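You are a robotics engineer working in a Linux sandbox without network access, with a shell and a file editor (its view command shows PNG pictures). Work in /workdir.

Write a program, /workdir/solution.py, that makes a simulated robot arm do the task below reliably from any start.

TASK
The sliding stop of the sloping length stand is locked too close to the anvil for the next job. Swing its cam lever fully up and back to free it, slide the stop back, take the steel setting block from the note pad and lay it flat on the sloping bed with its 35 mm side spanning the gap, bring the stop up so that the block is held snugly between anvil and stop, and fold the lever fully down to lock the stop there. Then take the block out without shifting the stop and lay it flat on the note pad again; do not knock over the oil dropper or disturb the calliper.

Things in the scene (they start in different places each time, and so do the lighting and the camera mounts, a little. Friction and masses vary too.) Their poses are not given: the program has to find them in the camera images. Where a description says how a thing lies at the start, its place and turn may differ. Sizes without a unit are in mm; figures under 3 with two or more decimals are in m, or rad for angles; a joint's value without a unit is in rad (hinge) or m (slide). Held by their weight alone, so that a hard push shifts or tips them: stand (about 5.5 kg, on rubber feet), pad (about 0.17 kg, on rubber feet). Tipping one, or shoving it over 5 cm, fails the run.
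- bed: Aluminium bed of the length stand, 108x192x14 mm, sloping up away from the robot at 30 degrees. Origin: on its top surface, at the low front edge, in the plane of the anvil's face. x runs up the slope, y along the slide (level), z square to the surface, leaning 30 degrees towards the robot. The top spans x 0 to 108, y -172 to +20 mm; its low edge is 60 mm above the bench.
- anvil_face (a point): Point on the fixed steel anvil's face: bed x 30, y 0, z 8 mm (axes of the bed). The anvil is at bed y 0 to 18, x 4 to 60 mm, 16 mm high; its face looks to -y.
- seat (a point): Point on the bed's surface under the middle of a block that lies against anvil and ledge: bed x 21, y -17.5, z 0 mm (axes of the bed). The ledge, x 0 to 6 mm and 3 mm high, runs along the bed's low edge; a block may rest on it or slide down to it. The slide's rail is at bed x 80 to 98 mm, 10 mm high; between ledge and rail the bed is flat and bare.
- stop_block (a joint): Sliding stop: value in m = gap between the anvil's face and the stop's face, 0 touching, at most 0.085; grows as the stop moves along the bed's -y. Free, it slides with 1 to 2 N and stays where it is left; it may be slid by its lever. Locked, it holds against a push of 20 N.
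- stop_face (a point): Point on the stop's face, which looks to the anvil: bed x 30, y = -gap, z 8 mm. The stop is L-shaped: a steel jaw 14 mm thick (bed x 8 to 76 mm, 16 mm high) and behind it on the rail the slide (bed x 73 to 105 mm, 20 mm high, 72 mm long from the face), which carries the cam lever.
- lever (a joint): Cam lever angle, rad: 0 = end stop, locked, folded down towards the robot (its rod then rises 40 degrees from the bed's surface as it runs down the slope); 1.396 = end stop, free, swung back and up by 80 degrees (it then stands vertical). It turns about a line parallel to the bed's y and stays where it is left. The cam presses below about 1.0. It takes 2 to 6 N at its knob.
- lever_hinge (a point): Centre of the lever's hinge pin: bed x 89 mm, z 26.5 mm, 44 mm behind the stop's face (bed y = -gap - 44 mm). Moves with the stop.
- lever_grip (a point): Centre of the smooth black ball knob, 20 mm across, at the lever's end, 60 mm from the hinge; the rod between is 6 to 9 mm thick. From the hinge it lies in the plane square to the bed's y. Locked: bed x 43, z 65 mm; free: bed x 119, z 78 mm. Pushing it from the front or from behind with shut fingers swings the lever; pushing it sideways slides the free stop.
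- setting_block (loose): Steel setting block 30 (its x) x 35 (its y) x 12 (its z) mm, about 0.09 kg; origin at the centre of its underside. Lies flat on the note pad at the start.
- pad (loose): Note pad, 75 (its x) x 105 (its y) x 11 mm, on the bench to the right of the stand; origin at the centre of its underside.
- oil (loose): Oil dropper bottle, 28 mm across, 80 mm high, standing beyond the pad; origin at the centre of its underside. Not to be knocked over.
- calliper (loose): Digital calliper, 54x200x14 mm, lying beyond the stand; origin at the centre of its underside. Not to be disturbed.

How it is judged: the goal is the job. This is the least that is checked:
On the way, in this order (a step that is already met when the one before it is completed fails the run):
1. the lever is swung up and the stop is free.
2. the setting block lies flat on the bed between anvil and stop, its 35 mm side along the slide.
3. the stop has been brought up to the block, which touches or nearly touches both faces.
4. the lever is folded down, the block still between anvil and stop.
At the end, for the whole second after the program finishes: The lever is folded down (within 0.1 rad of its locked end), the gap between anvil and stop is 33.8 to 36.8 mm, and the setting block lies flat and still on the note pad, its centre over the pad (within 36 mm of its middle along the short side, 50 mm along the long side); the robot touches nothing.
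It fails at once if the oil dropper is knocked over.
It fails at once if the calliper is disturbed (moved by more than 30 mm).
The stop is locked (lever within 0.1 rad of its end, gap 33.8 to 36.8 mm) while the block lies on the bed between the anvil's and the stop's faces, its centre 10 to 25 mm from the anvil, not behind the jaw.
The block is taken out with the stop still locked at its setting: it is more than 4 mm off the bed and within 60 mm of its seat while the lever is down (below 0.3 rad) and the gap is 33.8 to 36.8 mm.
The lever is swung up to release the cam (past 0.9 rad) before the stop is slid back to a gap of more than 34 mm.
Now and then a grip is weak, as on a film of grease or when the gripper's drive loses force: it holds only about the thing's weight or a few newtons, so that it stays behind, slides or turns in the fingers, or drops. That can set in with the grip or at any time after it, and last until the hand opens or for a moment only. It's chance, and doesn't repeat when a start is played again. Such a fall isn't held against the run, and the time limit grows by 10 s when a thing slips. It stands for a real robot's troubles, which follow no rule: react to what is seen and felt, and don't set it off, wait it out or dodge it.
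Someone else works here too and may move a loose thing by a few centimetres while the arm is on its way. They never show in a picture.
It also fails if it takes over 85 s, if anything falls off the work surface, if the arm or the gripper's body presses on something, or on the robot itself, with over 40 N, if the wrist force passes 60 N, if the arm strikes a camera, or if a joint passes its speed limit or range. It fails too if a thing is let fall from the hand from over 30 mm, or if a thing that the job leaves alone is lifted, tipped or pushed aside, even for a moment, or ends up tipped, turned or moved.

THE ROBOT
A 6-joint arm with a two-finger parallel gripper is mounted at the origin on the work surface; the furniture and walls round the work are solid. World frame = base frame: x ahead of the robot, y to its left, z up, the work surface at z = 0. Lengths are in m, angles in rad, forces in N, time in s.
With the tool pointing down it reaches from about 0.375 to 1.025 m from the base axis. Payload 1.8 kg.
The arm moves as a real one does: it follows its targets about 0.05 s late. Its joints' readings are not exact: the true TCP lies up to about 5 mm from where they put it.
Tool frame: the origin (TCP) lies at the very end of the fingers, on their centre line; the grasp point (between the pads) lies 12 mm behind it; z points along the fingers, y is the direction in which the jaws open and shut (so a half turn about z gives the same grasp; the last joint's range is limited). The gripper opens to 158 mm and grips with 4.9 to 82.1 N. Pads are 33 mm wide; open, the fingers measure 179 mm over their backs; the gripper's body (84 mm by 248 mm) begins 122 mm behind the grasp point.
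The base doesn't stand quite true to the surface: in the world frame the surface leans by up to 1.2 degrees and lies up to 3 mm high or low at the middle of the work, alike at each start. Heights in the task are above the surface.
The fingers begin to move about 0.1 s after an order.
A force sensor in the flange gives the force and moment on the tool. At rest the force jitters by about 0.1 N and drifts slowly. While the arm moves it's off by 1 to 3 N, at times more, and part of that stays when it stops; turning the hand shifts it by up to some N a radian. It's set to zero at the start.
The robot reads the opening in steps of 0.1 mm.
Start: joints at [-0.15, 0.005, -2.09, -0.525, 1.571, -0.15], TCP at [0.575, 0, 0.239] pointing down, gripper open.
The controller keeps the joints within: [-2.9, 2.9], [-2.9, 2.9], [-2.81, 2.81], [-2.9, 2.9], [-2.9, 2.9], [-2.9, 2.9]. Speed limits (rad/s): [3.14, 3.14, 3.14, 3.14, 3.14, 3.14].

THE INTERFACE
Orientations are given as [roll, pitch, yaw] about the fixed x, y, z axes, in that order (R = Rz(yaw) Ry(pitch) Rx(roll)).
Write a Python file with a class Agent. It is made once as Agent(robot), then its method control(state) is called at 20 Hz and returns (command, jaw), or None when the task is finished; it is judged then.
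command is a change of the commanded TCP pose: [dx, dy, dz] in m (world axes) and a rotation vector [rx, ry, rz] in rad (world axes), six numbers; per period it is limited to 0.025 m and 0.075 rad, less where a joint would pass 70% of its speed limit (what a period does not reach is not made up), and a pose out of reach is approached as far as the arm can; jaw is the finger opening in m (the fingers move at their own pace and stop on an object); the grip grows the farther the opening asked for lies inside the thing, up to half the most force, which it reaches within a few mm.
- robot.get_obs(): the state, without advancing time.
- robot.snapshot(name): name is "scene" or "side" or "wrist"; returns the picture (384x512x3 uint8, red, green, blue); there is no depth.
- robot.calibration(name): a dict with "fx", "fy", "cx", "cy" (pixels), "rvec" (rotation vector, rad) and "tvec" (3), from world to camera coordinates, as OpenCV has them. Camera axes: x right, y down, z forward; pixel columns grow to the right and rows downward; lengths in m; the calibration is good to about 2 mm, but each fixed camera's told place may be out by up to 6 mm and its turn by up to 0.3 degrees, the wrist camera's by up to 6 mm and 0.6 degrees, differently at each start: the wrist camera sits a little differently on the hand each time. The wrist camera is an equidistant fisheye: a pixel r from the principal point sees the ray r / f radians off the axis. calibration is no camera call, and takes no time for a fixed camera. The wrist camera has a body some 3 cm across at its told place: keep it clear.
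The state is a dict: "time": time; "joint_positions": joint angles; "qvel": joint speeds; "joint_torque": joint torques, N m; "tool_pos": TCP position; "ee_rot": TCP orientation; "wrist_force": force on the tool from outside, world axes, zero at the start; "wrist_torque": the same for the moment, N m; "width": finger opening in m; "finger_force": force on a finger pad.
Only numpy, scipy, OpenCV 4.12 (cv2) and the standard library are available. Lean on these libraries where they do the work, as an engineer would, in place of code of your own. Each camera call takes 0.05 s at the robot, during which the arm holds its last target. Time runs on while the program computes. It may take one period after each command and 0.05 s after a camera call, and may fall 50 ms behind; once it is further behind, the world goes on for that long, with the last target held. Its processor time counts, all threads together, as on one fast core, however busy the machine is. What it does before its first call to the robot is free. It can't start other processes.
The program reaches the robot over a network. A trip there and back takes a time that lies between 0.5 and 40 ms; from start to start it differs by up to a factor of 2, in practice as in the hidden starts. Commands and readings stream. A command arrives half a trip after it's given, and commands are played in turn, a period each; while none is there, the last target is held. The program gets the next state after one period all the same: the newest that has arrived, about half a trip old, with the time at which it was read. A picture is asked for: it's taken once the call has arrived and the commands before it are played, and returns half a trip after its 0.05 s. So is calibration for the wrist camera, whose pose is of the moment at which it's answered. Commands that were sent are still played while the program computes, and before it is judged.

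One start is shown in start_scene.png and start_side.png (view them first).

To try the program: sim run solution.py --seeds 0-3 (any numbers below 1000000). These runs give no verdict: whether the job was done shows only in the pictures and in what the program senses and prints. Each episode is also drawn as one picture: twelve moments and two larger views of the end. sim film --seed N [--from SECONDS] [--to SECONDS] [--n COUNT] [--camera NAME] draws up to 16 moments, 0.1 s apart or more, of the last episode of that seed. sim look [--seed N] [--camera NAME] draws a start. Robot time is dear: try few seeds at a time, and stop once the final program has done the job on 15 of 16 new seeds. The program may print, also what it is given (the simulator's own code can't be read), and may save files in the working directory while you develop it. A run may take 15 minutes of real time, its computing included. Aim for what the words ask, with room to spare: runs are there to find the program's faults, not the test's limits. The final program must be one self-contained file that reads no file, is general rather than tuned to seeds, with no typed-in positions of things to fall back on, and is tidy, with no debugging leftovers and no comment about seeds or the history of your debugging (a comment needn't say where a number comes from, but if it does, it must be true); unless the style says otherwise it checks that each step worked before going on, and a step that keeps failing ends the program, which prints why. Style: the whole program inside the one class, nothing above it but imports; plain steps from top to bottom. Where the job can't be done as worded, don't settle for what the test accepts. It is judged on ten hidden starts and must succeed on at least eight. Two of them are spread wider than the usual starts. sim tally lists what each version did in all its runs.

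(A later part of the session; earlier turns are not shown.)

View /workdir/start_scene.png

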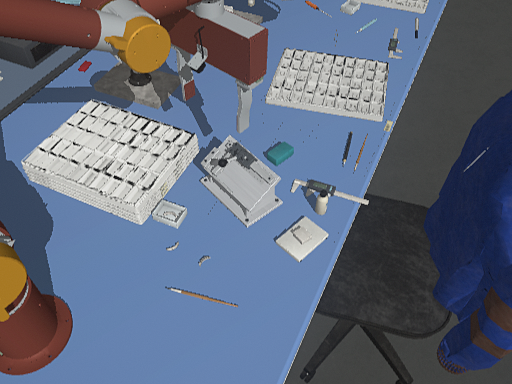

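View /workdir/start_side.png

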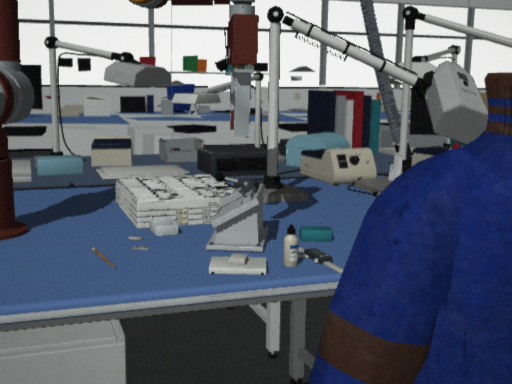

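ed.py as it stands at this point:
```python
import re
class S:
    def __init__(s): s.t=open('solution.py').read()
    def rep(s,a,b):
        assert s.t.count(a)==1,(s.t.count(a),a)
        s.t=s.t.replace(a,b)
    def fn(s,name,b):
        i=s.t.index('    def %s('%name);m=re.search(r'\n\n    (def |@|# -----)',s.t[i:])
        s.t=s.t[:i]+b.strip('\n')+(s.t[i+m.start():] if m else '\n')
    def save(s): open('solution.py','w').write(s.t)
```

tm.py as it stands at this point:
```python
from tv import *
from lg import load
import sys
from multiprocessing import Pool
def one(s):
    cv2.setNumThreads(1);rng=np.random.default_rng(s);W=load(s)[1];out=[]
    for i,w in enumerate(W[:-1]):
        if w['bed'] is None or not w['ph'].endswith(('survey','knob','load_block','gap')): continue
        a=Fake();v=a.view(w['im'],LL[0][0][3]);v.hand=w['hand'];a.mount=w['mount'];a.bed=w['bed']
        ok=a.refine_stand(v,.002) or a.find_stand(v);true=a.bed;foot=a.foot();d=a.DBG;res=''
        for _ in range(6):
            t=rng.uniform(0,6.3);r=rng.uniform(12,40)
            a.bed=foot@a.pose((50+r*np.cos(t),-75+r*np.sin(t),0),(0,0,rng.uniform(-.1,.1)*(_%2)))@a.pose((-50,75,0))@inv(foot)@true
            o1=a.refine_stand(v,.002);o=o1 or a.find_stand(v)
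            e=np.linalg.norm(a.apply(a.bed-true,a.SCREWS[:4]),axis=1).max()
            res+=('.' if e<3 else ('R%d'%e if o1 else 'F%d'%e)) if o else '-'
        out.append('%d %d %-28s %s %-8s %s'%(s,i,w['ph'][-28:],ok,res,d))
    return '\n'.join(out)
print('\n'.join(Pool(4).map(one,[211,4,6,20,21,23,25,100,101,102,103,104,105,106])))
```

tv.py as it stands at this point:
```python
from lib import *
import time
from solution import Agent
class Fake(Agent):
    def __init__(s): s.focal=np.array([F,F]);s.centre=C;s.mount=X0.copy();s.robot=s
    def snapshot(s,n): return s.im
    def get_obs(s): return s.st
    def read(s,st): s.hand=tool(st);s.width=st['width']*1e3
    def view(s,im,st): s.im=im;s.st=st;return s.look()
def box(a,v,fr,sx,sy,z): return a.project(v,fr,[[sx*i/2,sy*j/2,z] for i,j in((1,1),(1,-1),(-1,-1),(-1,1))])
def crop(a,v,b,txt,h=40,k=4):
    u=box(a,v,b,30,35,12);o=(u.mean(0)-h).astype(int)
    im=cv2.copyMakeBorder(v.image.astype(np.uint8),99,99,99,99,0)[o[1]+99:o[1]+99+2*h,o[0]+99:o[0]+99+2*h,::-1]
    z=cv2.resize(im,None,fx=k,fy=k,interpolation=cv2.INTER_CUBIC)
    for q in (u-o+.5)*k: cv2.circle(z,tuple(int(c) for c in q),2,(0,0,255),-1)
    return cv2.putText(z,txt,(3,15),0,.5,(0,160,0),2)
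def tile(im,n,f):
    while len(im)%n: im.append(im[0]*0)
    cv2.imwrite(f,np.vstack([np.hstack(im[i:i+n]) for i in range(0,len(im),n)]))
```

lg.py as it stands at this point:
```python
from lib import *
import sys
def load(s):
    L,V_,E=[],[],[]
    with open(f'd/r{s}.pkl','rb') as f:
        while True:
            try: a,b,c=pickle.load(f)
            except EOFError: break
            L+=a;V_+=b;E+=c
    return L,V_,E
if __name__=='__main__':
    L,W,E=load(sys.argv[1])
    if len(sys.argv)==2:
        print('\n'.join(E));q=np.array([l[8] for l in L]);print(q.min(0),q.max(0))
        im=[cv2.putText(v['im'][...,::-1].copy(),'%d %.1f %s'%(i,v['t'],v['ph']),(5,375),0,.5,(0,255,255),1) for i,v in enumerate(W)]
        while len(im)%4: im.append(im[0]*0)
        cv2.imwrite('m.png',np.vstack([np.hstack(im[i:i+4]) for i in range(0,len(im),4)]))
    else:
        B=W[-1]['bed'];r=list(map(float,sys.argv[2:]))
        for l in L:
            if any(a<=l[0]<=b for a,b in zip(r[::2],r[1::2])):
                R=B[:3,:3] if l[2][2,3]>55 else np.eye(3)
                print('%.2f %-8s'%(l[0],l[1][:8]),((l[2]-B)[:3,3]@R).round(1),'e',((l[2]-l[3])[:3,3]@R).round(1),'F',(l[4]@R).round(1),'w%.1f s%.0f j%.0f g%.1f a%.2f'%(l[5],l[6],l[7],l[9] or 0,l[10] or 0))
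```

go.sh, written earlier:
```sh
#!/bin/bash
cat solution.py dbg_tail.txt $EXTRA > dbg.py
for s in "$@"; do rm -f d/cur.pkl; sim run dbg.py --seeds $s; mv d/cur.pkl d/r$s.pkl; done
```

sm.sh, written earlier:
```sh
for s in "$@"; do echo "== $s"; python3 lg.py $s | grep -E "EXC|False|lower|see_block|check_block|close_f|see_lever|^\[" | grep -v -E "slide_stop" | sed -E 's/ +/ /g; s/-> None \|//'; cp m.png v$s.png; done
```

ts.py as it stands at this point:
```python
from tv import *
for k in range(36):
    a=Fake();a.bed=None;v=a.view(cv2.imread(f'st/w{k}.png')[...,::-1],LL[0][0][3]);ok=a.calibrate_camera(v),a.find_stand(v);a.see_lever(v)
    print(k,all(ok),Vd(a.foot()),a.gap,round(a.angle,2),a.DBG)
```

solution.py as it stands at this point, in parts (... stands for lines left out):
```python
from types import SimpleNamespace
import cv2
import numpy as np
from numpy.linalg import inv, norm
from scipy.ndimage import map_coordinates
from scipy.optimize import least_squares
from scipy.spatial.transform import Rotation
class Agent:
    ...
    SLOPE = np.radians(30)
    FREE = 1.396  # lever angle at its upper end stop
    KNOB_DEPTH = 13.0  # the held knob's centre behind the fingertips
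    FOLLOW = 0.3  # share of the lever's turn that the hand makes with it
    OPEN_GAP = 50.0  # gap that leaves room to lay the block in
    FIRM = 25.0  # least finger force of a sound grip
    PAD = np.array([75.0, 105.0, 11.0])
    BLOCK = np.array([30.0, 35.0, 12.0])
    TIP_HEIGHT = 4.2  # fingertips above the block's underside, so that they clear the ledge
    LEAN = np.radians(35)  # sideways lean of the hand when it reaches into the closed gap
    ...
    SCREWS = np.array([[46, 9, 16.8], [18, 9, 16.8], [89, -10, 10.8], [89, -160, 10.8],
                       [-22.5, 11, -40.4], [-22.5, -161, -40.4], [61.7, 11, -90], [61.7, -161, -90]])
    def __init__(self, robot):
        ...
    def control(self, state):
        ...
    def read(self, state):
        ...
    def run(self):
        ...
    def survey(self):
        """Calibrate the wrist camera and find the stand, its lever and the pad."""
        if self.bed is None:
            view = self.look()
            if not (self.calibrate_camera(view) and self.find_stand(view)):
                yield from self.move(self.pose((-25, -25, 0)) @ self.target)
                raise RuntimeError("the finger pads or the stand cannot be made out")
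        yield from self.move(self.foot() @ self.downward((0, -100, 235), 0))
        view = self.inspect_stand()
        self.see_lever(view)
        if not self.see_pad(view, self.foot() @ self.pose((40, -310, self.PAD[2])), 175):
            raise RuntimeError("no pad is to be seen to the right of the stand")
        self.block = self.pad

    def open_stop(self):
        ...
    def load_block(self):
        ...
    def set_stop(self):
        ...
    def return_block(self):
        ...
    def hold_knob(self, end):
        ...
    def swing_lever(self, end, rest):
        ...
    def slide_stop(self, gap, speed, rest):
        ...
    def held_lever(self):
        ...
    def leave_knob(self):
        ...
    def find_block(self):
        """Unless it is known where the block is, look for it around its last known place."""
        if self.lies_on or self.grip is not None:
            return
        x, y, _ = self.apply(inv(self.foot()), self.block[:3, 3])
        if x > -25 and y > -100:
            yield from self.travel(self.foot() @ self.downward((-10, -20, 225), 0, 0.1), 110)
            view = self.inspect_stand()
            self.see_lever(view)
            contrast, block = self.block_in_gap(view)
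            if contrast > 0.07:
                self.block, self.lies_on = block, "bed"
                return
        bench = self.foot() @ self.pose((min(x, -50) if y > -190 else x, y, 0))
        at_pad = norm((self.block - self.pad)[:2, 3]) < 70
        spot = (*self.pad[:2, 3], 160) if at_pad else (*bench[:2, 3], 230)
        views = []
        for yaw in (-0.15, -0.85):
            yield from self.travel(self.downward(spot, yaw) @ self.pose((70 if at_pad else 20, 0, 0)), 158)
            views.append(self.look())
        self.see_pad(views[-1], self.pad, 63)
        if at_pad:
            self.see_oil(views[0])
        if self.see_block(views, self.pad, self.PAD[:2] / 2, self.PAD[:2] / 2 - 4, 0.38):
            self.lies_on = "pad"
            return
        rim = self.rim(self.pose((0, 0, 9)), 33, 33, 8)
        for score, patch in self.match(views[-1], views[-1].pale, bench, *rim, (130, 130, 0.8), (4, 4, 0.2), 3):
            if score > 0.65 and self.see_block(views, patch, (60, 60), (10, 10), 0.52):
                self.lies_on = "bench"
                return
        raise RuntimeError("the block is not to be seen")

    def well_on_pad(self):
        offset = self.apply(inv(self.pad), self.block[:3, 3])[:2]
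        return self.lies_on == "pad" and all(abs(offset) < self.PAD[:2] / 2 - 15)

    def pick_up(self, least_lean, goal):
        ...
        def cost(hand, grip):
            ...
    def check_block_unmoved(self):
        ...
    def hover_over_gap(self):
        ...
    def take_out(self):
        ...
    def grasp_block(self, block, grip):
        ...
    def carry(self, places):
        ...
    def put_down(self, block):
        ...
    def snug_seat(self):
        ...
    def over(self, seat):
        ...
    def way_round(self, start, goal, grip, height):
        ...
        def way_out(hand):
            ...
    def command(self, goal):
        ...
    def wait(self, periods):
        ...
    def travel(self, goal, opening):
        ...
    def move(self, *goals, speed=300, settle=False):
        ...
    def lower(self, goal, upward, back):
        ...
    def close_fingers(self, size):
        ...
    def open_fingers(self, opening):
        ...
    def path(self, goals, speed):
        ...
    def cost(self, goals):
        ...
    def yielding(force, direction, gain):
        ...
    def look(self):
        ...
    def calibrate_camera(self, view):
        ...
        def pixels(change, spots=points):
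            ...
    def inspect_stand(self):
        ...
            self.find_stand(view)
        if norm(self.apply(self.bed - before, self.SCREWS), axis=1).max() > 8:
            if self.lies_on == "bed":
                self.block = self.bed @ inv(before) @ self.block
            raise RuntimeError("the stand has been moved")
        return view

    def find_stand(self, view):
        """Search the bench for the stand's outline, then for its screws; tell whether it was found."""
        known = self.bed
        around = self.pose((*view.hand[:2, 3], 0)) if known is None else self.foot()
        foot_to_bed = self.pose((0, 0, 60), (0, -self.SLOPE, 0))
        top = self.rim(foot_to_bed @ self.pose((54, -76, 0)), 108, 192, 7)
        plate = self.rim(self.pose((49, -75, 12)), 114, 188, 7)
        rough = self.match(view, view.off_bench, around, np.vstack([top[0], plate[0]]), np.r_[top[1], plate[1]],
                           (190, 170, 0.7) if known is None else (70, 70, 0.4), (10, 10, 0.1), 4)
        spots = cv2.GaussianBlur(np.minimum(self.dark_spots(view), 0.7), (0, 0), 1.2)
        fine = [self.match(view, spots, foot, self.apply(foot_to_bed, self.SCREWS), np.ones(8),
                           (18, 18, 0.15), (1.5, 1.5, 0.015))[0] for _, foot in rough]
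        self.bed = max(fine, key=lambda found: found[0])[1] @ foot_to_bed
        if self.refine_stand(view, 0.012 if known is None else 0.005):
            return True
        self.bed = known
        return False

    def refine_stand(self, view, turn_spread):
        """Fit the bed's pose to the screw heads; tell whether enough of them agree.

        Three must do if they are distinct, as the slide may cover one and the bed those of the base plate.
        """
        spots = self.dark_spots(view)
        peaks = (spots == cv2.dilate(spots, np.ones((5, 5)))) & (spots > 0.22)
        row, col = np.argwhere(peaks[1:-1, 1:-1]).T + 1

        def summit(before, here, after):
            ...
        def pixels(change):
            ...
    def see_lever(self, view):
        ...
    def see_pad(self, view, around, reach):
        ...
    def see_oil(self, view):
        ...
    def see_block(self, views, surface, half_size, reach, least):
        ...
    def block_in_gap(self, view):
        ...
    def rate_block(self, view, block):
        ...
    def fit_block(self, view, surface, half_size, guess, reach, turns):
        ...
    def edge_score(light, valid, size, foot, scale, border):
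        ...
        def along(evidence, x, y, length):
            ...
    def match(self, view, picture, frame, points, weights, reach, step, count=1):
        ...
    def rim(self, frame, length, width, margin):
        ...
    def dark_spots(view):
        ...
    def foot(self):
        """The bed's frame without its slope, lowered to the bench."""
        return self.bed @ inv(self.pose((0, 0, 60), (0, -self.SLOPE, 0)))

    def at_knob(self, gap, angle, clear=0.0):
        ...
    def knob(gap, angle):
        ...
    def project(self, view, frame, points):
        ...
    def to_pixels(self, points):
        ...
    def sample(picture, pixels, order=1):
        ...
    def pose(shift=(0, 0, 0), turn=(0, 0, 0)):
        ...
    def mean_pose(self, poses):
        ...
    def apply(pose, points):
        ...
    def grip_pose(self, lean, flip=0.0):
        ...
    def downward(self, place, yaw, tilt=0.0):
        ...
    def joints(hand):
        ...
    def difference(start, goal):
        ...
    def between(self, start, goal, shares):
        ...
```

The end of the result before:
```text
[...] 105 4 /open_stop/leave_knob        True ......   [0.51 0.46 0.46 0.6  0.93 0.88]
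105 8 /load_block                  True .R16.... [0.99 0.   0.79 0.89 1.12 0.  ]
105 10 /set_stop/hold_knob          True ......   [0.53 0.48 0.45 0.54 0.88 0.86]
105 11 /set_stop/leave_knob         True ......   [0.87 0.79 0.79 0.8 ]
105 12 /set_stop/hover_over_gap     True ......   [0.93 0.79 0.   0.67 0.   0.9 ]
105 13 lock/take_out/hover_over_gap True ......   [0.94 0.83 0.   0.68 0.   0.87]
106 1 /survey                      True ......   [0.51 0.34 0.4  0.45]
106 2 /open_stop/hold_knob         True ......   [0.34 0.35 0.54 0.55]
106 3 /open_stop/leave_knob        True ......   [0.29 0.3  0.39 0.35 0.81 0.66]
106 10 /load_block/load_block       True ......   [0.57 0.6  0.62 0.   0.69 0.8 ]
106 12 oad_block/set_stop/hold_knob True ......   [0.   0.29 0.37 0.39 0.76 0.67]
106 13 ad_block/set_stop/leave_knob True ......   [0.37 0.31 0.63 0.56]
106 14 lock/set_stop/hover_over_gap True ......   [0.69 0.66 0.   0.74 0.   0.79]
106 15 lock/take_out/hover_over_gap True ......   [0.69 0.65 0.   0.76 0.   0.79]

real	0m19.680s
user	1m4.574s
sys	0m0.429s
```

```bash
cd /workdir && python3 - <<'E'
from ed import S
s=S()
s.rep('] > 0.33','] > 0.3')
s.rep('''self.block[:3, 3])
        if x > -25 and y > -100:''','''self.block[:3, 3])
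        contrast, in_gap = 0, None
        if x > -25 and y > -100:''')
s.rep('''contrast, block = self.block_in_gap(view)
            if contrast > 0.07:
                self.block, self.lies_on = block, "bed"''','''contrast, in_gap = self.block_in_gap(view)
            if contrast > 0.07:
                self.block, self.lies_on = in_gap, "bed"''')
s.rep('''        raise RuntimeError("the block is not to be seen")
''','''        if contrast < 0.035:
            raise RuntimeError("the block is not to be seen")
        # It is nowhere else, so faint edges in the gap must do; the stop will feel whether it is there.
        self.block, self.lies_on = in_gap, "bed"
''')
s.save()
E
python3 tm.py | grep -v "True \.\.\.\.\.\. "
cat > t3.py <<'E'
from tv import *
for k in (6,8,21,24,2,26,30,32):
    r=[]
    for hide in (0,1):
        a=Fake();a.bed=None;v=a.view(cv2.imread(f'st/w{k}.png')[...,::-1],LL[0][0][3]);a.calibrate_camera(v)
        if hide:
            for p in a.project(v,r[0],a.SCREWS[[2,6,7]]): cv2.circle(v.light,tuple(p.round().astype(int)),4,5.1,-1)
        ok=a.find_stand(v);r.append(a.bed)
    print(k,ok,Vd(inv(r[0])@r[1]),a.apply(r[1]-r[0],a.knob(15,0)),a.DBG)
E
python3 t3.py; sed -i '/self.DBG=/d' solution.py; grep -n DBG solution.py; awk 'length>120' solution.py; diff sol_v1.bak solution.py
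```

```text
21 7 /load_block                  True ...R14.. [0.97 1.   0.57 0.86 0.98 1.04]
105 8 /load_block                  True .R16.... [0.99 0.   0.79 0.89 1.12 0.  ]
6 True [-1.04 -0.53 -1.23 -0.5  -0.29  0.56] [-0.34  0.56 -0.82] [0.78 0.68 0.   0.61]
106c106
<             self.inspect_stand(3)
---
>             self.inspect_stand()
225,235d224
<     def inspect_stand(self, least=4):
<         """Look at the stand and return the view; search anew if fewer screws than the least are in place."""
<         view, before = self.look(), self.bed
<         if not self.refine_stand(view, 0.002, least):
<             self.find_stand(view)
<         if norm(self.apply(self.bed - before, self.SCREWS), axis=1).max() > 8:
<             if self.lies_on == "bed":
<                 self.block = self.bed @ inv(before) @ self.block
<             raise RuntimeError("the stand has been moved")
<         return view
< 
242a232
>         contrast, in_gap = 0, None
247c237
<             contrast, block = self.block_in_gap(view)
---
>             contrast, in_gap = self.block_in_gap(view)
249c239
<                 self.block, self.lies_on = block, "bed"
---
>                 self.block, self.lies_on = in_gap, "bed"
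269c259,262
<         raise RuntimeError("the block is not to be seen")
---
>         if contrast < 0.035:
>             raise RuntimeError("the block is not to be seen")
>         # It is nowhere else, so faint edges in the gap must do; the stop will feel whether it is there.
>         self.block, self.lies_on = in_gap, "bed"
314c307
<         self.see_lever(self.inspect_stand(3))
---
>         self.see_lever(self.inspect_stand())
559a553,563
>     def inspect_stand(self):
>         """Look at the stand and return the view; search anew if its screws are not in place."""
>         view, before = self.look(), self.bed
>         if not self.refine_stand(view, 0.002):
>             self.find_stand(view)
>         if norm(self.apply(self.bed - before, self.SCREWS), axis=1).max() > 8:
>             if self.lies_on == "bed":
>                 self.block = self.bed @ inv(before) @ self.block
>             raise RuntimeError("the stand has been moved")
>         return view
> 
573c577
<         if self.refine_stand(view, 0.012 if known is None else 0.005, 4):
---
>         if self.refine_stand(view, 0.012 if known is None else 0.005):
578,579c582,586
<     def refine_stand(self, view, turn_spread, least):
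<         """Fit the bed's pose to the screw heads; tell whether enough of them agree."""
---
>     def refine_stand(self, view, turn_spread):
>         """Fit the bed's pose to the screw heads; tell whether enough of them agree.
> 
>         Three must do if they are distinct, as the slide may cover one and the bed those of the base plate.
>         """
609c616,618
<         if near.sum() >= least:
---
>         distinct = spots[row, col][distance.argmin(axis=1)] > 0.3
>         agreed = near.sum() >= 4 or (near & distinct).sum() == 3
>         if agreed:
611c620
<         return near.sum() >= least
---
>         return agreed
Traceback (most recent call last):
  File "/workdir/t3.py", line 9, in <module>
    print(k,ok,Vd(inv(r[0])@r[1]),a.apply(r[1]-r[0],a.knob(15,0)),a.DBG)
                  ~~~~~~~~~^~~~~
ValueError: matmul: Input operand 1 does not have enough dimensions (has 0, gufunc core with signature (n?,k),(k,m?)->(n?,m?) requires 1)
```

```bash
cd /workdir && cat > t3.py <<'E'
from tv import *
from multiprocessing import Pool
def one(k):
    cv2.setNumThreads(1);r=[];o=''
    for hide in (0,1):
        a=Fake();a.bed=None;v=a.view(cv2.imread(f'st/w{k}.png')[...,::-1],LL[0][0][3]);a.calibrate_camera(v)
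        if hide:
            sp=a.dark_spots(v)
            for p in a.project(v,r[0],a.SCREWS[[2,6,7]]): cv2.circle(sp,tuple(p.round().astype(int)),6,0,-1)
            a.dark_spots=lambda v:sp
            m=a.match;log=[]
            def mm(*x):
                y=m(*x);log.append([(round(float(s),2),Vd(p)[[0,1,5]]) for s,p in y]);return y
            a.match=mm
        ok=a.find_stand(v);r.append(a.bed)
    if not ok or np.abs(a.apply(r[1]-r[0],a.knob(15,0))).max()>2.5: return f'{k} BAD {ok} {Vd(r[0])} {Vd(r[1]) if ok else 0}\n   {log}'
    return f'{k} {Vd(inv(r[0])@r[1])} {a.apply(r[1]-r[0],a.knob(15,0))}'
print('\n'.join(Pool(4).map(one,range(36))))
E
python3 t3.py
```

```text
0 BAD False [492.96  19.32  66.05   0.88 -30.04  -2.02] 0
   [[(0.86, array([492.9 ,  20.44,  -0.  ])), (0.7, array([522.9 ,  30.44, -11.46])), (0.68, array([542.9 ,  30.44, -17.19])), (0.61, array([472.9 ,  20.44,  -0.  ]))], [(1.63, array([491.4 ,  15.94,   4.3 ]))], [(1.57, array([509.93,  19.29,  -2.86]))], [(0.94, array([527.55,  16.34,  -8.59]))], [(1.63, array([490.9 ,  15.94,   4.3 ]))]]
1 BAD False [496.08 -29.32  64.58  -1.6  -29.96  -9.78] 0
   [[(0.98, array([502.9 , -29.56, -11.46])), (0.86, array([482.9 , -29.56,  -5.73])), (0.76, array([502.9 ,  -9.56, -22.92])), (0.71, array([522.9 , -29.56, -17.19]))], [(1.0, array([493.79, -29.25, -13.18]))], [(1.0, array([493.5 , -29.12, -12.61]))], [(0.89, array([491.75, -24.39, -21.2 ]))], [(0.72, array([511.1 , -32.19, -18.91]))]]
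2 [-0.95 -0.37 -0.51 -0.48  0.2   0.52] [ 0.12  0.57 -0.23]
3 BAD False [465.87 -32.58  65.71  -3.35 -29.41 -16.05] 0
   [[(0.79, array([462.9 , -29.56, -11.46])), (0.67, array([432.9 , -29.56, -11.46])), (0.63, array([492.9 , -79.56, -40.11])), (0.59, array([482.9 , -29.56, -22.92]))], [(1.38, array([463.48, -34.27, -11.46]))], [(1.17, array([418.46, -40.41,  -3.72]))], [(1.19, array([485.84, -71.65, -31.51]))], [(1.34, array([494.49, -21.43, -27.22]))]]
4 BAD True [490.65  26.29  66.3   -3.21 -29.41 -15.68] [485.91  28.49  57.96  -4.48 -27.31 -17.79]
   [[(1.03, array([492.9 ,  30.44, -17.19])), (0.73, array([472.9 ,  30.44, -11.46])), (0.7, array([512.9 ,  30.44, -22.92])), (0.58, array([472.9 ,   0.44,  17.19]))], [(1.26, array([487.28,  27.47, -19.77]))], [(1.26, array([487.61,  27.45, -19.19]))], [(0.79, array([530.81,  34.26, -23.78]))], [(0.84, array([474.65,  15.11,  13.75]))]]
5 BAD True [491.75 -16.59  66.42  -3.98 -29.11 -19.07] [505.9  -23.89  57.53  -7.72 -30.1  -25.64]
   [[(0.88, array([502.9 ,  -9.56, -22.92])), (0.76, array([482.9 , -19.56, -11.46])), (0.69, array([462.9 ,  -9.56, -11.46])), (0.64, array([522.9 , -19.56, -28.65]))], [(2.09, array([505.72, -22.16, -28.07]))], [(1.97, array([496.97, -40.78, -14.9 ]))], [(1.69, array([471.72, -11.35, -15.76]))], [(2.09, array([506.02, -22.31, -27.79]))]]
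6 [-1.04 -0.53 -1.23 -0.5  -0.29  0.56] [-0.34  0.56 -0.82]
7 BAD True [478.14 -14.87  65.23   1.13 -29.85   0.61] [474.32 -13.97  59.73  -1.38 -28.98  -2.79]
   [[(0.91, array([482.9 ,  -9.56,  -0.  ])), (0.86, array([462.9 ,  -9.56,  -0.  ])), (0.77, array([462.9 , -29.56,  11.46])), (0.71, array([502.9 ,  -9.56,  -5.73]))], [(1.71, array([473.9 , -14.06,  -3.44]))], [(1.69, array([473.4 , -14.06,  -3.44]))], [(1.35, array([475.52, -16.29,   5.44]))], [(1.5, array([492.16, -11.5 ,  -9.17]))]]
8 BAD False [525.76 -33.68  64.18  -2.17 -29.59 -10.7 ] 0
   [[(0.91, array([512.9 , -29.56, -11.46])), (0.84, array([532.9 , -29.56, -11.46])), (0.82, array([552.9 , -29.56, -17.19])), (0.67, array([532.9 ,  -9.56, -22.92]))], [(1.53, array([523.49, -30.18, -20.05]))], [(1.51, array([523.49, -30.72, -20.05]))], [(1.08, array([541.65, -35.5 , -25.78]))], [(1.07, array([524.51, -25.56, -24.64]))]]
9 BAD True [502.41  -0.85  65.05   1.89 -30.52   2.93] [494.56  -0.73  50.84  -3.95 -28.2    0.16]
   [[(0.88, array([492.9 ,   0.44,   5.73])), (0.81, array([512.9 ,   0.44,  -0.  ])), (0.77, array([532.9 ,  10.44,  -5.73])), (0.64, array([552.9 ,  10.44, -11.46]))], [(1.32, array([498.87,   1.03,  -2.86]))], [(1.45, array([497.9 ,   4.94,  -7.73]))], [(1.08, array([518.57,   2.83,  -2.29]))], [(1.04, array([540.89,  26.65, -13.18]))]]
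10 BAD False [480.23 -13.06  65.29   1.41 -30.06   1.04] 0
   [[(1.01, array([482.9 ,  -9.56,  -0.  ])), (0.77, array([462.9 ,  -9.56,  -0.  ])), (0.68, array([512.9 ,   0.44, -11.46])), (0.63, array([482.9 ,  10.44, -11.46]))], [(1.34, array([476.9 , -11.06,  -3.44]))], [(1.36, array([476.4 , -11.06,  -3.44]))], [(1.39, array([523.81,   8.94, -10.6 ]))], [(1.17, array([492.3 ,   3.94,  -8.02]))]]
11 BAD False [509.24  31.57  67.12  -3.55 -29.56 -16.73] 0
   [[(0.9, array([512.9 ,  30.44, -17.19])), (0.78, array([532.9 ,  30.44, -22.92])), (0.77, array([492.9 ,  30.44, -11.46])), (0.63, array([552.9 ,  30.44, -34.38]))], [(1.66, array([506.18,  34.08, -24.06]))], [(0.83, array([525.63,  28.63, -26.36]))], [(1.58, array([507.33,  33.63, -20.05]))], [(0.96, array([553.49,  44.57, -32.66]))]]
12 [-1.32 -0.81 -1.54 -0.51 -0.43  0.71] [-0.48  0.5  -1.13]
13 BAD False [497.61   1.59  63.97  -4.32 -29.79 -20.12] 0
   [[(0.89, array([492.9 ,   0.44, -17.19])), (0.72, array([512.9 ,   0.44, -22.92])), (0.7, array([532.9 ,   0.44, -28.65])), (0.63, array([472.9 ,   0.44,  -5.73]))], [(1.2, array([495.22,   2.86, -23.2 ]))], [(1.22, array([495.95,   2.72, -23.78]))], [(1.03, array([513.87,  -6.26, -22.63]))], [(1.2, array([477.68,   2.97,  -8.31]))]]
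14 BAD False [494.04 -10.21  65.22   0.56 -30.11  -2.17] 0
   [[(1.06, array([492.9 ,  -9.56,  -0.  ])), (0.81, array([472.9 ,  -9.56,  -0.  ])), (0.75, array([512.9 ,  -9.56,  -5.73])), (0.65, array([522.9 ,  10.44, -17.19]))], [(1.31, array([492.9 , -11.06,   1.72]))], [(1.26, array([490.9 ,  -9.56,  -5.16]))], [(1.28, array([509.77, -10.76,  -4.01]))], [(1.25, array([541.43,   9.41, -14.61]))]]
15 BAD False [474.5    8.4   66.37  -2.05 -29.39 -11.55] 0
   [[(1.06, array([472.9 ,  10.44, -11.46])), (0.68, array([452.9 ,   0.44,  -0.  ])), (0.67, array([492.9 ,  10.44, -17.19])), (0.63, array([512.9 ,  10.44, -22.92]))], [(1.55, array([469.67,   9.56, -15.76]))], [(1.81, array([454.4 , -17.56,  -2.58]))], [(1.13, array([488.71,   7.02, -22.35]))], [(1.1, array([513.65,  19.89, -20.34]))]]
16 BAD False [495.34 -62.33  64.39   1.35 -30.     1.33] 0
   [[(1.07, array([502.9 , -59.56,  -0.  ])), (0.93, array([482.9 , -69.56,  11.46])), (0.74, array([522.9 , -49.56,  -5.73])), (0.64, array([462.9 , -69.56,  11.46]))], [(1.18, array([492.4 , -62.56,  -1.72]))], [(1.19, array([496.73, -69.82,  14.04]))], [(0.88, array([509.62, -61.8 , -14.32]))], [(1.0, array([472.02, -69.25,   6.3 ]))]]
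17 BAD False [467.38 -34.25  65.47  -0.33 -29.91  -4.82] 0
   [[(0.83, array([472.9 , -29.56,  -5.73])), (0.79, array([452.9 , -39.56,  -0.  ])), (0.66, array([432.9 , -29.56,  -0.  ])), (0.62, array([492.9 , -29.56, -11.46]))], [(1.66, array([458.27, -40.16,  -7.45]))], [(1.64, array([458.9 , -39.56,  -7.73]))], [(1.31, array([450.9 , -44.56,  -5.16]))], [(1.0, array([482.59, -35.13, -15.76]))]]
18 BAD False [499.74  22.03  65.15  -0.4  -30.15  -5.79] 0
   [[(0.83, array([512.9 ,  30.44, -11.46])), (0.75, array([492.9 ,  10.44,  -0.  ])), (0.72, array([532.9 ,  30.44, -17.19])), (0.69, array([482.9 ,  30.44,  -5.73]))], [(1.36, array([497.29,  21.36,  -5.44]))], [(1.57, array([498.9 ,  17.94,   2.58]))], [(1.1, array([517.89,  22.52,  -8.59]))], [(1.59, array([498.27,  18.34,   2.86]))]]
19 BAD True [490.37  -3.6   64.43  -0.58 -30.23  -6.77] [485.99  -2.37  56.82  -2.65 -29.15  -9.36]
   [[(0.92, array([502.9 ,   0.44, -11.46])), (0.92, array([482.9 ,  -9.56,  -0.  ])), (0.75, array([522.9 ,   0.44, -17.19])), (0.72, array([462.9 , -19.56,   5.73]))], [(1.69, array([487.01,  -2.47,  -9.74]))], [(1.56, array([487.4 ,  -5.06,  -6.02]))], [(1.55, array([505.91,  -3.73, -16.33]))], [(1.1, array([468.72,  -2.4 ,   4.87]))]]
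20 [-0.58 -0.35 -0.24 -0.4   0.01  0.59] [-0.1   0.55  0.18]
21 [-0.58 -0.33 -0.92 -0.44 -0.48  0.5 ] [-0.3   0.67 -0.39]
22 BAD False [514.02  13.52  65.33   1.16 -30.32   1.08] 0
   [[(1.02, array([512.9 ,  20.44,  -0.  ])), (0.77, array([532.9 ,  20.44,  -5.73])), (0.68, array([492.9 ,  -9.56,  11.46])), (0.62, array([562.9 ,  30.44, -22.92]))], [(1.89, array([530.9 ,  17.44,  -7.73]))], [(1.88, array([529.62,  17.75,  -7.45]))], [(1.06, array([494.33,   6.03,  13.18]))], [(0.91, array([548.99,  16.78, -14.32]))]]
23 BAD False [516.25  33.89  65.92  -2.88 -29.6  -14.6 ] 0
   [[(0.9, array([512.9 ,  30.44, -11.46])), (0.73, array([542.9 ,  40.44, -22.92])), (0.58, array([492.9 ,  40.44,  -5.73])), (0.57, array([492.9 ,  20.44,  -5.73]))], [(1.51, array([515.57,  36.02, -18.33]))], [(1.05, array([533.5 ,  29.75, -16.9 ]))], [(1.21, array([495.59,  37.15, -10.89]))], [(1.23, array([496.19,  38.2 , -10.89]))]]
24 [-0.91 -0.49 -1.03 -0.74 -0.13  0.67] [ 0.05  0.9  -0.33]
25 BAD False [462.58 -25.33  64.52   1.28 -30.22  -0.38] 0
   [[(0.9, array([472.9 , -19.56,  -5.73])), (0.83, array([452.9 , -29.56,   5.73])), (0.72, array([502.9 , -19.56, -11.46])), (0.72, array([432.9 , -29.56,   5.73]))], [(1.74, array([457.23, -25.53,  -4.87]))], [(1.84, array([444.55, -36.43,  -0.29]))], [(1.11, array([499.11,  -8.08,  -7.16]))], [(1.81, array([444.25, -37.47,  -0.29]))]]
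26 BAD False [527.15  -6.73  65.25  -2.97 -29.51 -16.24] 0
   [[(1.05, array([522.9 ,  -9.56, -11.46])), (0.84, array([542.9 ,   0.44, -22.92])), (0.74, array([502.9 ,  -9.56,  -5.73])), (0.7, array([522.9 ,  10.44, -22.92]))], [(1.26, array([524.97,  -6.92, -15.76]))], [(1.69, array([562.77,   5.06, -22.92]))], [(1.17, array([507.68,  -7.03,  -4.87]))], [(1.43, array([523.17,  -4.34, -25.5 ]))]]
27 [-0.66 -0.28 -0.22 -0.37  0.3   0.29] [ 0.11  0.34 -0.07]
28 BAD False [498.12  -2.95  65.2    1.99 -30.35   3.78] 0
   [[(0.88, array([492.9 ,  -9.56,   5.73])), (0.75, array([512.9 ,   0.44,  -0.  ])), (0.66, array([532.9 ,  10.44,  -5.73])), (0.65, array([ 452.9 , -159.56,   34.38]))], [(1.41, array([493.5 ,  -0.46,  -2.86]))], [(1.46, array([530.9 ,  18.44,  -6.88]))], [(1.75, array([534.1 ,  22.38, -11.75]))], [(1.57, array([ 459.03, -149.92,   25.78]))]]
29 [-1.79 -0.94 -1.22 -0.81  0.34  0.94] [ 0.08  0.72 -0.78]
30 [-1.21 -0.55 -0.73 -0.76  0.32  0.69] [ 0.23  0.81 -0.23]
31 BAD True [504.79 -19.28  64.54  -3.28 -29.39 -15.8 ] [499.15 -20.46  56.31  -9.35 -26.45 -17.98]
   [[(0.85, array([512.9 , -19.56, -17.19])), (0.77, array([482.9 , -19.56,  -5.73])), (0.69, array([532.9 , -19.56, -22.92])), (0.68, array([512.9 ,   0.44, -22.92]))], [(1.66, array([501.88, -14.59, -24.92]))], [(1.1, array([493.95, -29.72, -14.32]))], [(1.55, array([540.92,  -8.3 , -16.9 ]))], [(1.64, array([501.75, -14.39, -24.64]))]]
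32 BAD False [522.29   4.86  65.36   0.64 -29.8   -3.67] 0
   [[(0.99, array([522.9 ,  10.44,  -5.73])), (0.76, array([502.9 ,  -9.56,   5.73])), (0.74, array([542.9 ,  10.44, -11.46])), (0.62, array([562.9 ,  20.44, -22.92]))], [(1.48, array([519.62,   7.75, -12.61]))], [(1.22, array([519.62,   4.17,  -2.86]))], [(1.53, array([539.07,   6.62, -19.19]))], [(1.17, array([553.29,  13.1 , -14.32]))]]
33 BAD False [504.12 -36.83  63.7   -0.57 -30.05  -6.54] 0
   [[(0.92, array([492.9 , -39.56,  -0.  ])), (0.88, array([512.9 , -29.56, -11.46])), (0.73, array([532.9 , -29.56, -11.46])), (0.6, array([472.9 , -39.56,  -0.  ]))], [(1.48, array([506.4 , -44.06,   5.16]))], [(1.61, array([500.25, -31.59, -16.62]))], [(1.16, array([520.53, -37.77, -15.76]))], [(1.01, array([483.4 , -36.56,  -1.72]))]]
34 BAD False [503.2   12.39  65.38   1.63 -30.42   2.55] 0
   [[(0.96, array([502.9 ,  10.44,   5.73])), (0.75, array([532.9 ,  20.44,  -5.73])), (0.7, array([482.9 ,   0.44,  11.46])), (0.67, array([542.9 ,  40.44, -28.65]))], [(1.51, array([501.71,  22.38,   0.57]))], [(1.22, array([519.17,  18.8 ,  -4.01]))], [(1.31, array([495.8 ,  19.88,   2.86]))], [(0.97, array([566.61,  46.29, -21.77]))]]
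35 BAD True [478.09 -56.46  63.89   1.99 -30.11   2.67] [475.23 -57.08  63.    -1.36 -27.77   0.05]
   [[(0.95, array([482.9 , -49.56,  -0.  ])), (0.86, array([462.9 , -59.56,  11.46])), (0.69, array([512.9 , -49.56,  -0.  ])), (0.69, array([482.9 , -29.56, -11.46]))], [(1.57, array([475.4 , -57.06,  -0.86]))], [(1.22, array([476.73, -59.82,   8.02]))], [(1.2, array([494.9 , -52.56,  -7.73]))], [(1.23, array([492.56, -49.89,  -7.16]))]]
```

```bash
cd /workdir && python3 - <<'E'
from ed import S
s=S()
s.rep('''                yield from self.move(self.pose((-25, -25, 0)) @ self.target)
                raise RuntimeError("the finger pads or the stand cannot be made out")''','''                # From over the bed's high edge the screws of the base plate show as well.
                lookout = self.stand_outlines(view)[0] @ self.downward((110, -75, 240), 0)
                yield from self.move(self.between(self.target, lookout, [0.7])[0], settle=True)
                raise RuntimeError("the finger pads or the stand's screws cannot be made out from here")''')
s.fn('find_stand','''
    def find_stand(self, view):
        """Search the bench for the stand's outline, then for its screws; tell whether it was found."""
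        known, foot_to_bed = self.bed, self.foot_to_bed()
        spots = cv2.GaussianBlur(np.minimum(self.dark_spots(view), 0.7), (0, 0), 1.2)
        fine = [self.match(view, spots, foot @ self.pose((0, 0, height)), self.apply(foot_to_bed, self.SCREWS),
                           np.ones(8), (18, 18, 0.15), (1.5, 1.5, 0.015))[0]
                for foot in self.stand_outlines(view) for height in ((-4, 0, 4) if known is None else (0,))]
        self.bed = max(fine, key=lambda found: found[0])[1] @ foot_to_bed
        if self.refine_stand(view, 0.012 if known is None else 0.005, first=known is None):
            return True
        self.bed = known
        return False

    def stand_outlines(self, view):
        """The likeliest poses of the stand's foot, going by the outlines of the bed and the base plate."""
        top = self.rim(self.foot_to_bed() @ self.pose((54, -76, 0)), 108, 192, 7)
        plate = self.rim(self.pose((49, -75, 12)), 114, 188, 7)
        around = self.pose((*view.hand[:2, 3], 0)) if self.bed is None else self.foot()
        reach = (190, 170, 0.7) if self.bed is None else (70, 70, 0.4)
        points, weights = np.vstack([top[0], plate[0]]), np.r_[top[1], plate[1]]
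        return [foot for _, foot in self.match(view, view.off_bench, around, points, weights, reach, (10, 10, 0.1), 4)]
''')
s.rep('''view, turn_spread):
        """Fit the bed's pose to the screw heads; tell whether enough of them agree.

        Three must do if they are distinct, as the slide may cover one and the bed those of the base plate.
''','''view, turn_spread, first=False):
        """Fit the bed's pose to the screw heads; tell whether enough of them agree.

        The first fit needs four, among them one of the base plate, to settle height and tilt. Later three
        distinct ones will do, as the slide may cover one and the bed those of the base plate.
''')
s.rep('''        agreed = near.sum() >= 4 or (near & distinct).sum() == 3
''','''        if first:
            agreed = near.sum() >= 4 and any(screws[near, 2] < 0)
        else:
            agreed = near.sum() >= 4 or (near & distinct).sum() == 3
''')
s.rep('''        return self.bed @ inv(self.pose((0, 0, 60), (0, -self.SLOPE, 0)))
''','''        return self.bed @ inv(self.foot_to_bed())

    def foot_to_bed(self):
        return self.pose((0, 0, 60), (0, -self.SLOPE, 0))
''')
s.save()
E
cat > t3.py <<'E'
from tv import *
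from multiprocessing import Pool
import importlib.machinery as im
Old=im.SourceFileLoader('o','sol_v1.bak').load_module().Agent
def one(k):
    cv2.setNumThreads(1);o=[]
    a=Fake();a.bed=None;v=a.view(cv2.imread(f'st/w{k}.png')[...,::-1],LL[0][0][3]);a.calibrate_camera(v)
    b=Old.__new__(Old);b.__dict__.update(a.__dict__);b.find_stand(v);true=b.bed
    for hide in ([],[2],[2,3],[2,0]):
        sp=b.dark_spots(v);a.bed=None
        for p in a.project(v,true,a.SCREWS[hide]): cv2.circle(sp,tuple(p.round().astype(int)),6,0,-1)
        a.dark_spots=lambda v:sp
        t=time.process_time();ok=a.find_stand(v);t=time.process_time()-t
        o.append('%4.1f'%np.linalg.norm(a.apply(a.bed-true,a.knob(15,0))) if ok else '  - ')
    return f'{k} x={true[0,3]:.0f} '+' '.join(o)+' t=%.2f'%t
print('\n'.join(Pool(4).map(one,range(36))))
E
python3 t3.py; sed -i 's/d=a.DBG/d=0/' tm.py; python3 tm.py | grep -v "True \.\.\.\.\.\. "; awk 'length>120' solution.py
```

```text
0 x=493  0.1  0.1  0.7  0.3 t=0.32
1 x=496  0.0  0.3  0.3  0.4 t=0.32
2 x=521  0.1  0.2  0.8  0.3 t=0.32
3 x=466  0.1  0.1  0.7  0.3 t=0.32
4 x=491  0.2  0.4  0.4   -  t=0.32
5 x=492  6.6  0.1  3.5   -  t=0.30
6 x=534   -    -    -    -  t=0.33
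7 x=478  0.1  0.1  0.3  0.5 t=0.31
8 x=526  0.3  0.3   -   0.3 t=0.29
9 x=502  0.1  0.1  0.2  0.3 t=0.32
10 x=480  0.1  0.2  0.2  0.4 t=0.32
11 x=509  0.0  0.1  1.6  0.1 t=0.30
12 x=507  0.0  0.2  2.6  0.1 t=0.34
13 x=498  0.0  1.3  1.3   -  t=0.33
14 x=494  0.1  0.3  1.0   -  t=0.32
15 x=474  0.2  1.7  1.7   -  t=0.33
16 x=495  0.1  0.1  0.2  0.2 t=0.32
17 x=467  0.1  0.2  0.2  0.4 t=0.32
18 x=500  0.1  0.7  0.7  1.1 t=0.33
19 x=490  0.1  0.2  3.0  0.3 t=0.32
20 x=429  0.1  0.3  2.5  0.3 t=0.31
21 x=569   -    -    -    -  t=0.33
22 x=514  0.1  0.4  0.4  0.4 t=0.34
23 x=516  0.1  0.2  2.1  0.2 t=0.32
24 x=550   -    -    -    -  t=0.32
25 x=463  0.2  0.3  0.4  0.5 t=0.32
26 x=527  0.0  0.1  1.4  0.2 t=0.33
27 x=514  0.1  0.1  0.3  0.2 t=0.31
28 x=498  0.1  0.2  1.1  0.2 t=0.33
29 x=501  0.0  0.4  1.1  0.4 t=0.34
30 x=522  0.0  0.3  0.8  0.5 t=0.31
31 x=505  0.0  0.2  0.5  0.8 t=0.34
32 x=522  0.1  0.1  2.2  0.2 t=0.34
33 x=504  0.0  0.3  0.8  0.4 t=0.33
34 x=503  0.1  0.5  0.8  0.8 t=0.35
35 x=478  0.0  0.1  0.6  0.1 t=0.32
21 7 /load_block                  True ...R14.. 0
105 8 /load_block                  True .R16.... 0
```

```bash
cd /workdir && cat > t5.py <<'E'
from tv import *
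import importlib.machinery as im
Old=im.SourceFileLoader('o','sol_v1.bak').load_module().Agent
a=Fake();a.bed=None;I=cv2.imread('st/w5.png');v=a.view(I[...,::-1],LL[0][0][3]);a.calibrate_camera(v)
b=Old.__new__(Old);b.__dict__.update(a.__dict__);b.find_stand(v);a.find_stand(v)
print(Vd(a.foot()),Vd(b.foot()),(v.hand@a.mount)[:3,3])
I=cv2.resize(I,None,fx=4,fy=4,interpolation=cv2.INTER_CUBIC)
for g,c in((a,(0,0,255)),(b,(0,255,0))):
    P=a.project(v,g.bed,a.SCREWS)
    for p in P: cv2.circle(I,tuple((p*4+1.5).astype(int)),9,c)
c=P.mean(0)*4;cv2.imwrite('m.png',cv2.getRectSubPix(I,(1000,700),(float(c[0]),float(c[1]))))
E
python3 t5.py
```

View /workdir/m.png

```text
[490.9  -11.77   2.77   2.59   0.43 -21.47] [491.32 -15.38   6.43   1.08   0.6  -19.24] [653.79 -20.48 466.99]
```

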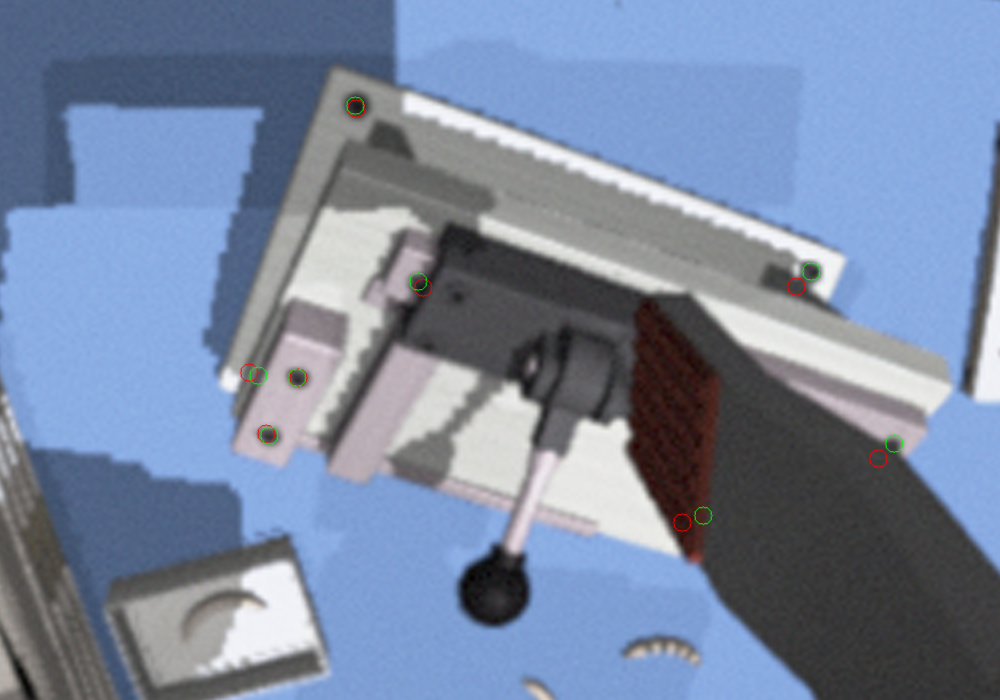

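```bash
cd /workdir && python3 - <<'E'
from ed import S
s=S()
i=s.t.index('            if not (self.calibrate_camera(view) and');j=s.t.index('        yield from self.move(self.foot() @ self.downward((0, -100, 235), 0))')
s.t=s.t[:i]+'''            calibrated = self.calibrate_camera(view)
            # From over the bed's high edge the base plate's screws show too, and the fingers hide none.
            yield from self.move(self.stand_outlines(view)[0] @ self.downward((90, -75, 240), 0), settle=True)
            if not (calibrated and self.find_stand(self.look())):
                raise RuntimeError("the finger pads or the stand's screws cannot be made out")
'''+s.t[j:]
s.save()
E
cat > t6.py <<'E'
from tv import *
from lg import load
from multiprocessing import Pool
def one(s):
    cv2.setNumThreads(1);W=load(s)[1];out=[]
    for i,w in enumerate(W[:-1]):
        if not w['ph'].endswith(('open_stop/leave_knob','set_stop/hold_knob')): continue
        a=Fake();v=a.view(w['im'],LL[0][0][3]);v.hand=w['hand'];a.mount=w['mount'];true=W[i+1]['bed'];o=[]
        for hide in ([],[2],[2,0]):
            sp=Agent.dark_spots(v);a.bed=None
            for p in a.project(v,true,a.SCREWS[hide]): cv2.circle(sp,tuple(p.round().astype(int)),6,0,-1)
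            a.dark_spots=lambda v:sp
            ok=a.find_stand(v)
            o.append('%4.1f'%np.linalg.norm(a.apply(a.bed-true,a.knob(15,0))) if ok else '  - ')
        out.append(f'{s} {i} '+' '.join(o))
    return '\n'.join(out)
print('\n'.join(Pool(4).map(one,[4,6,20,21,23,25,100,101,102,103,104,105,106])))
E
python3 t6.py; EXTRA= ./go.sh 211; python3 lg.py 211 | head -24; bash sm.sh 211
```

```text
4 3  0.1  0.1  0.2
4 9  0.2  0.3  0.6
6 3  0.2  0.3  0.2
6 9  0.1  0.2  0.3
20 4  0.2  0.3   - 
20 10  0.4  0.4  0.5
21 3  0.1  0.1  0.2
21 9  0.2  0.3  0.4
23 4  0.1  0.5  1.1
23 10  0.1  0.2  0.3
25 3  0.1  0.2  0.5
25 9  0.1  0.2  0.5
25 11   -    -    - 
100 3  0.1   -    - 
100 12  0.2  0.3  0.4
101 3  0.1  0.3  0.4
101 12  0.1  0.2  0.3
102 4  0.1  0.2   - 
102 10  0.2  0.3  0.4
103 4  0.2  0.2   - 
103 10  0.3  0.1   - 
104 3  0.1  0.2  0.4
104 9  0.2  0.2  0.2
105 4  0.5  0.4   - 
105 10  0.3  0.3  0.3
106 3  0.4  0.1  0.2
106 12  0.2  0.3  0.3
seed 211: ran (58.1 s, 2.17 s of it while the program computed)
  peaks (forces smoothed over 0.04 s; joint_speed as a share of its limit): {'wrist_N': 18.46, 'joint_speed': 0.58}; upsets: ['stand was moved 22 mm at 2.9 s']
  printed:
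    open_stop: the stand has been moved.
    Done: the stop is locked at the block's length and the block is back on the pad.
seed 211 drawn, picture: /workdir/pics/film_37_211.png
1 run
  0.1-  1.1   move -> None
  1.1-  1.1   refine_stand -> True | [496.7  18.   66.1   1.3 -29.9  -6.6]
  1.1-  2.2   move -> None
  2.2-  2.2   refine_stand -> True | [497.   17.7  66.6   1.3 -29.9  -6.6]
  2.2-  2.2   see_lever -> None | gap 10.5 ang -0.10
  2.2-  2.2   see_pad -> True | [ 506.3 -304.6   11.1    0.1    1.2  -89.6]
  0.0-  2.2  survey -> None
  2.2-  3.4     move -> None
  2.2-  3.4    travel -> None
  3.5-  3.5    refine_stand -> False | [497.   17.7  66.6   1.3 -29.9  -6.6]
  3.5-  3.5    refine_stand -> True | [517.4  26.6  66.2   1.3 -29.9  -6.5]
  2.2-  3.5   hold_knob -> EXC the stand has been moved
  2.2-  3.5  open_stop -> EXC the stand has been moved
  3.5-  4.1     move -> None
  3.5-  4.1    travel -> None
  4.1-  4.1    refine_stand -> True | [517.3  26.1  66.5   1.3 -29.9  -6.6]
  4.1-  4.1    see_lever -> None | gap 12.5 ang 0.04
  4.1-  5.7    move -> None
  5.7-  6.7    close_fingers -> True | w=18.2 sq=41
  3.5-  6.7   hold_knob -> [-0.63 -1.15  0.82]
  6.7- 10.0   swing_lever -> True | gap 12.5 ang 0.00
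 10.0- 11.3   slide_stop -> False | gap 12.5 ang 0.00
 11.4- 11.7    open_fingers -> None
 11.7- 12.3    move -> None
== 211
 2.2- 2.2 see_lever  gap 10.5 ang -0.10
 3.5- 3.5 refine_stand -> False | [497. 17.7 66.6 1.3 -29.9 -6.6]
 2.2- 3.5 hold_knob -> EXC the stand has been moved
 2.2- 3.5 open_stop -> EXC the stand has been moved
 4.1- 4.1 see_lever  gap 12.5 ang 0.04
 5.7- 6.7 close_fingers -> True | w=18.2 sq=41
 12.4- 12.4 see_lever  gap 53.5 ang 1.36
 15.1- 15.1 see_block -> True | [ 495.8 -309.6 11. 0.1 1.2 -90.1] [0.5 0.81 0.48 0.78 0.31 0.59 0.47 0.78 0.31 0.59]
 18.0- 18.0 rate_block -> 0.45
 17.9- 18.0 check_block_unmoved  [ 495.8 -309.6 11. 0.1 1.2 -90.1] [0.45]
 18.0- 20.0 lower -> -4.19
 20.0- 21.0 close_fingers -> True | w=29.6 sq=41
 25.3- 27.5 lower -> -0.79 | [ 24.1 -26.6 -0.8 0. -0.1 0. ]
 31.7- 31.7 see_lever  gap 54.0 ang 1.38
 31.7- 31.7 block_in_gap -> 0.30 [534.3 -6.6 77. 1.4 -29.9 -6.7]
 32.7- 32.7 see_lever  gap 53.5 ang 1.38
 34.3- 35.2 close_fingers -> True | w=18.2 sq=41
 42.0- 42.0 see_lever  gap 35.8 ang 0.02
 45.1- 45.1 see_lever  gap 35.8 ang 0.00
 45.2- 45.2 see_lever  gap 35.8 ang 0.00
 45.2- 47.8 lower -> -2.16
 47.8- 48.8 close_fingers -> True | w=28.8 sq=41
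 53.2- 55.4 lower -> -1.25 | [ 0.3 0.4 -1.3 -0.1 -0. 60. ]
 56.8- 56.8 rate_block -> 0.50
[-0.72 -0.2 -2.7 -2.28 0.85 -1.66] [ 0.22 0.66 -1.93 -0.32 1.69 1.96]
```

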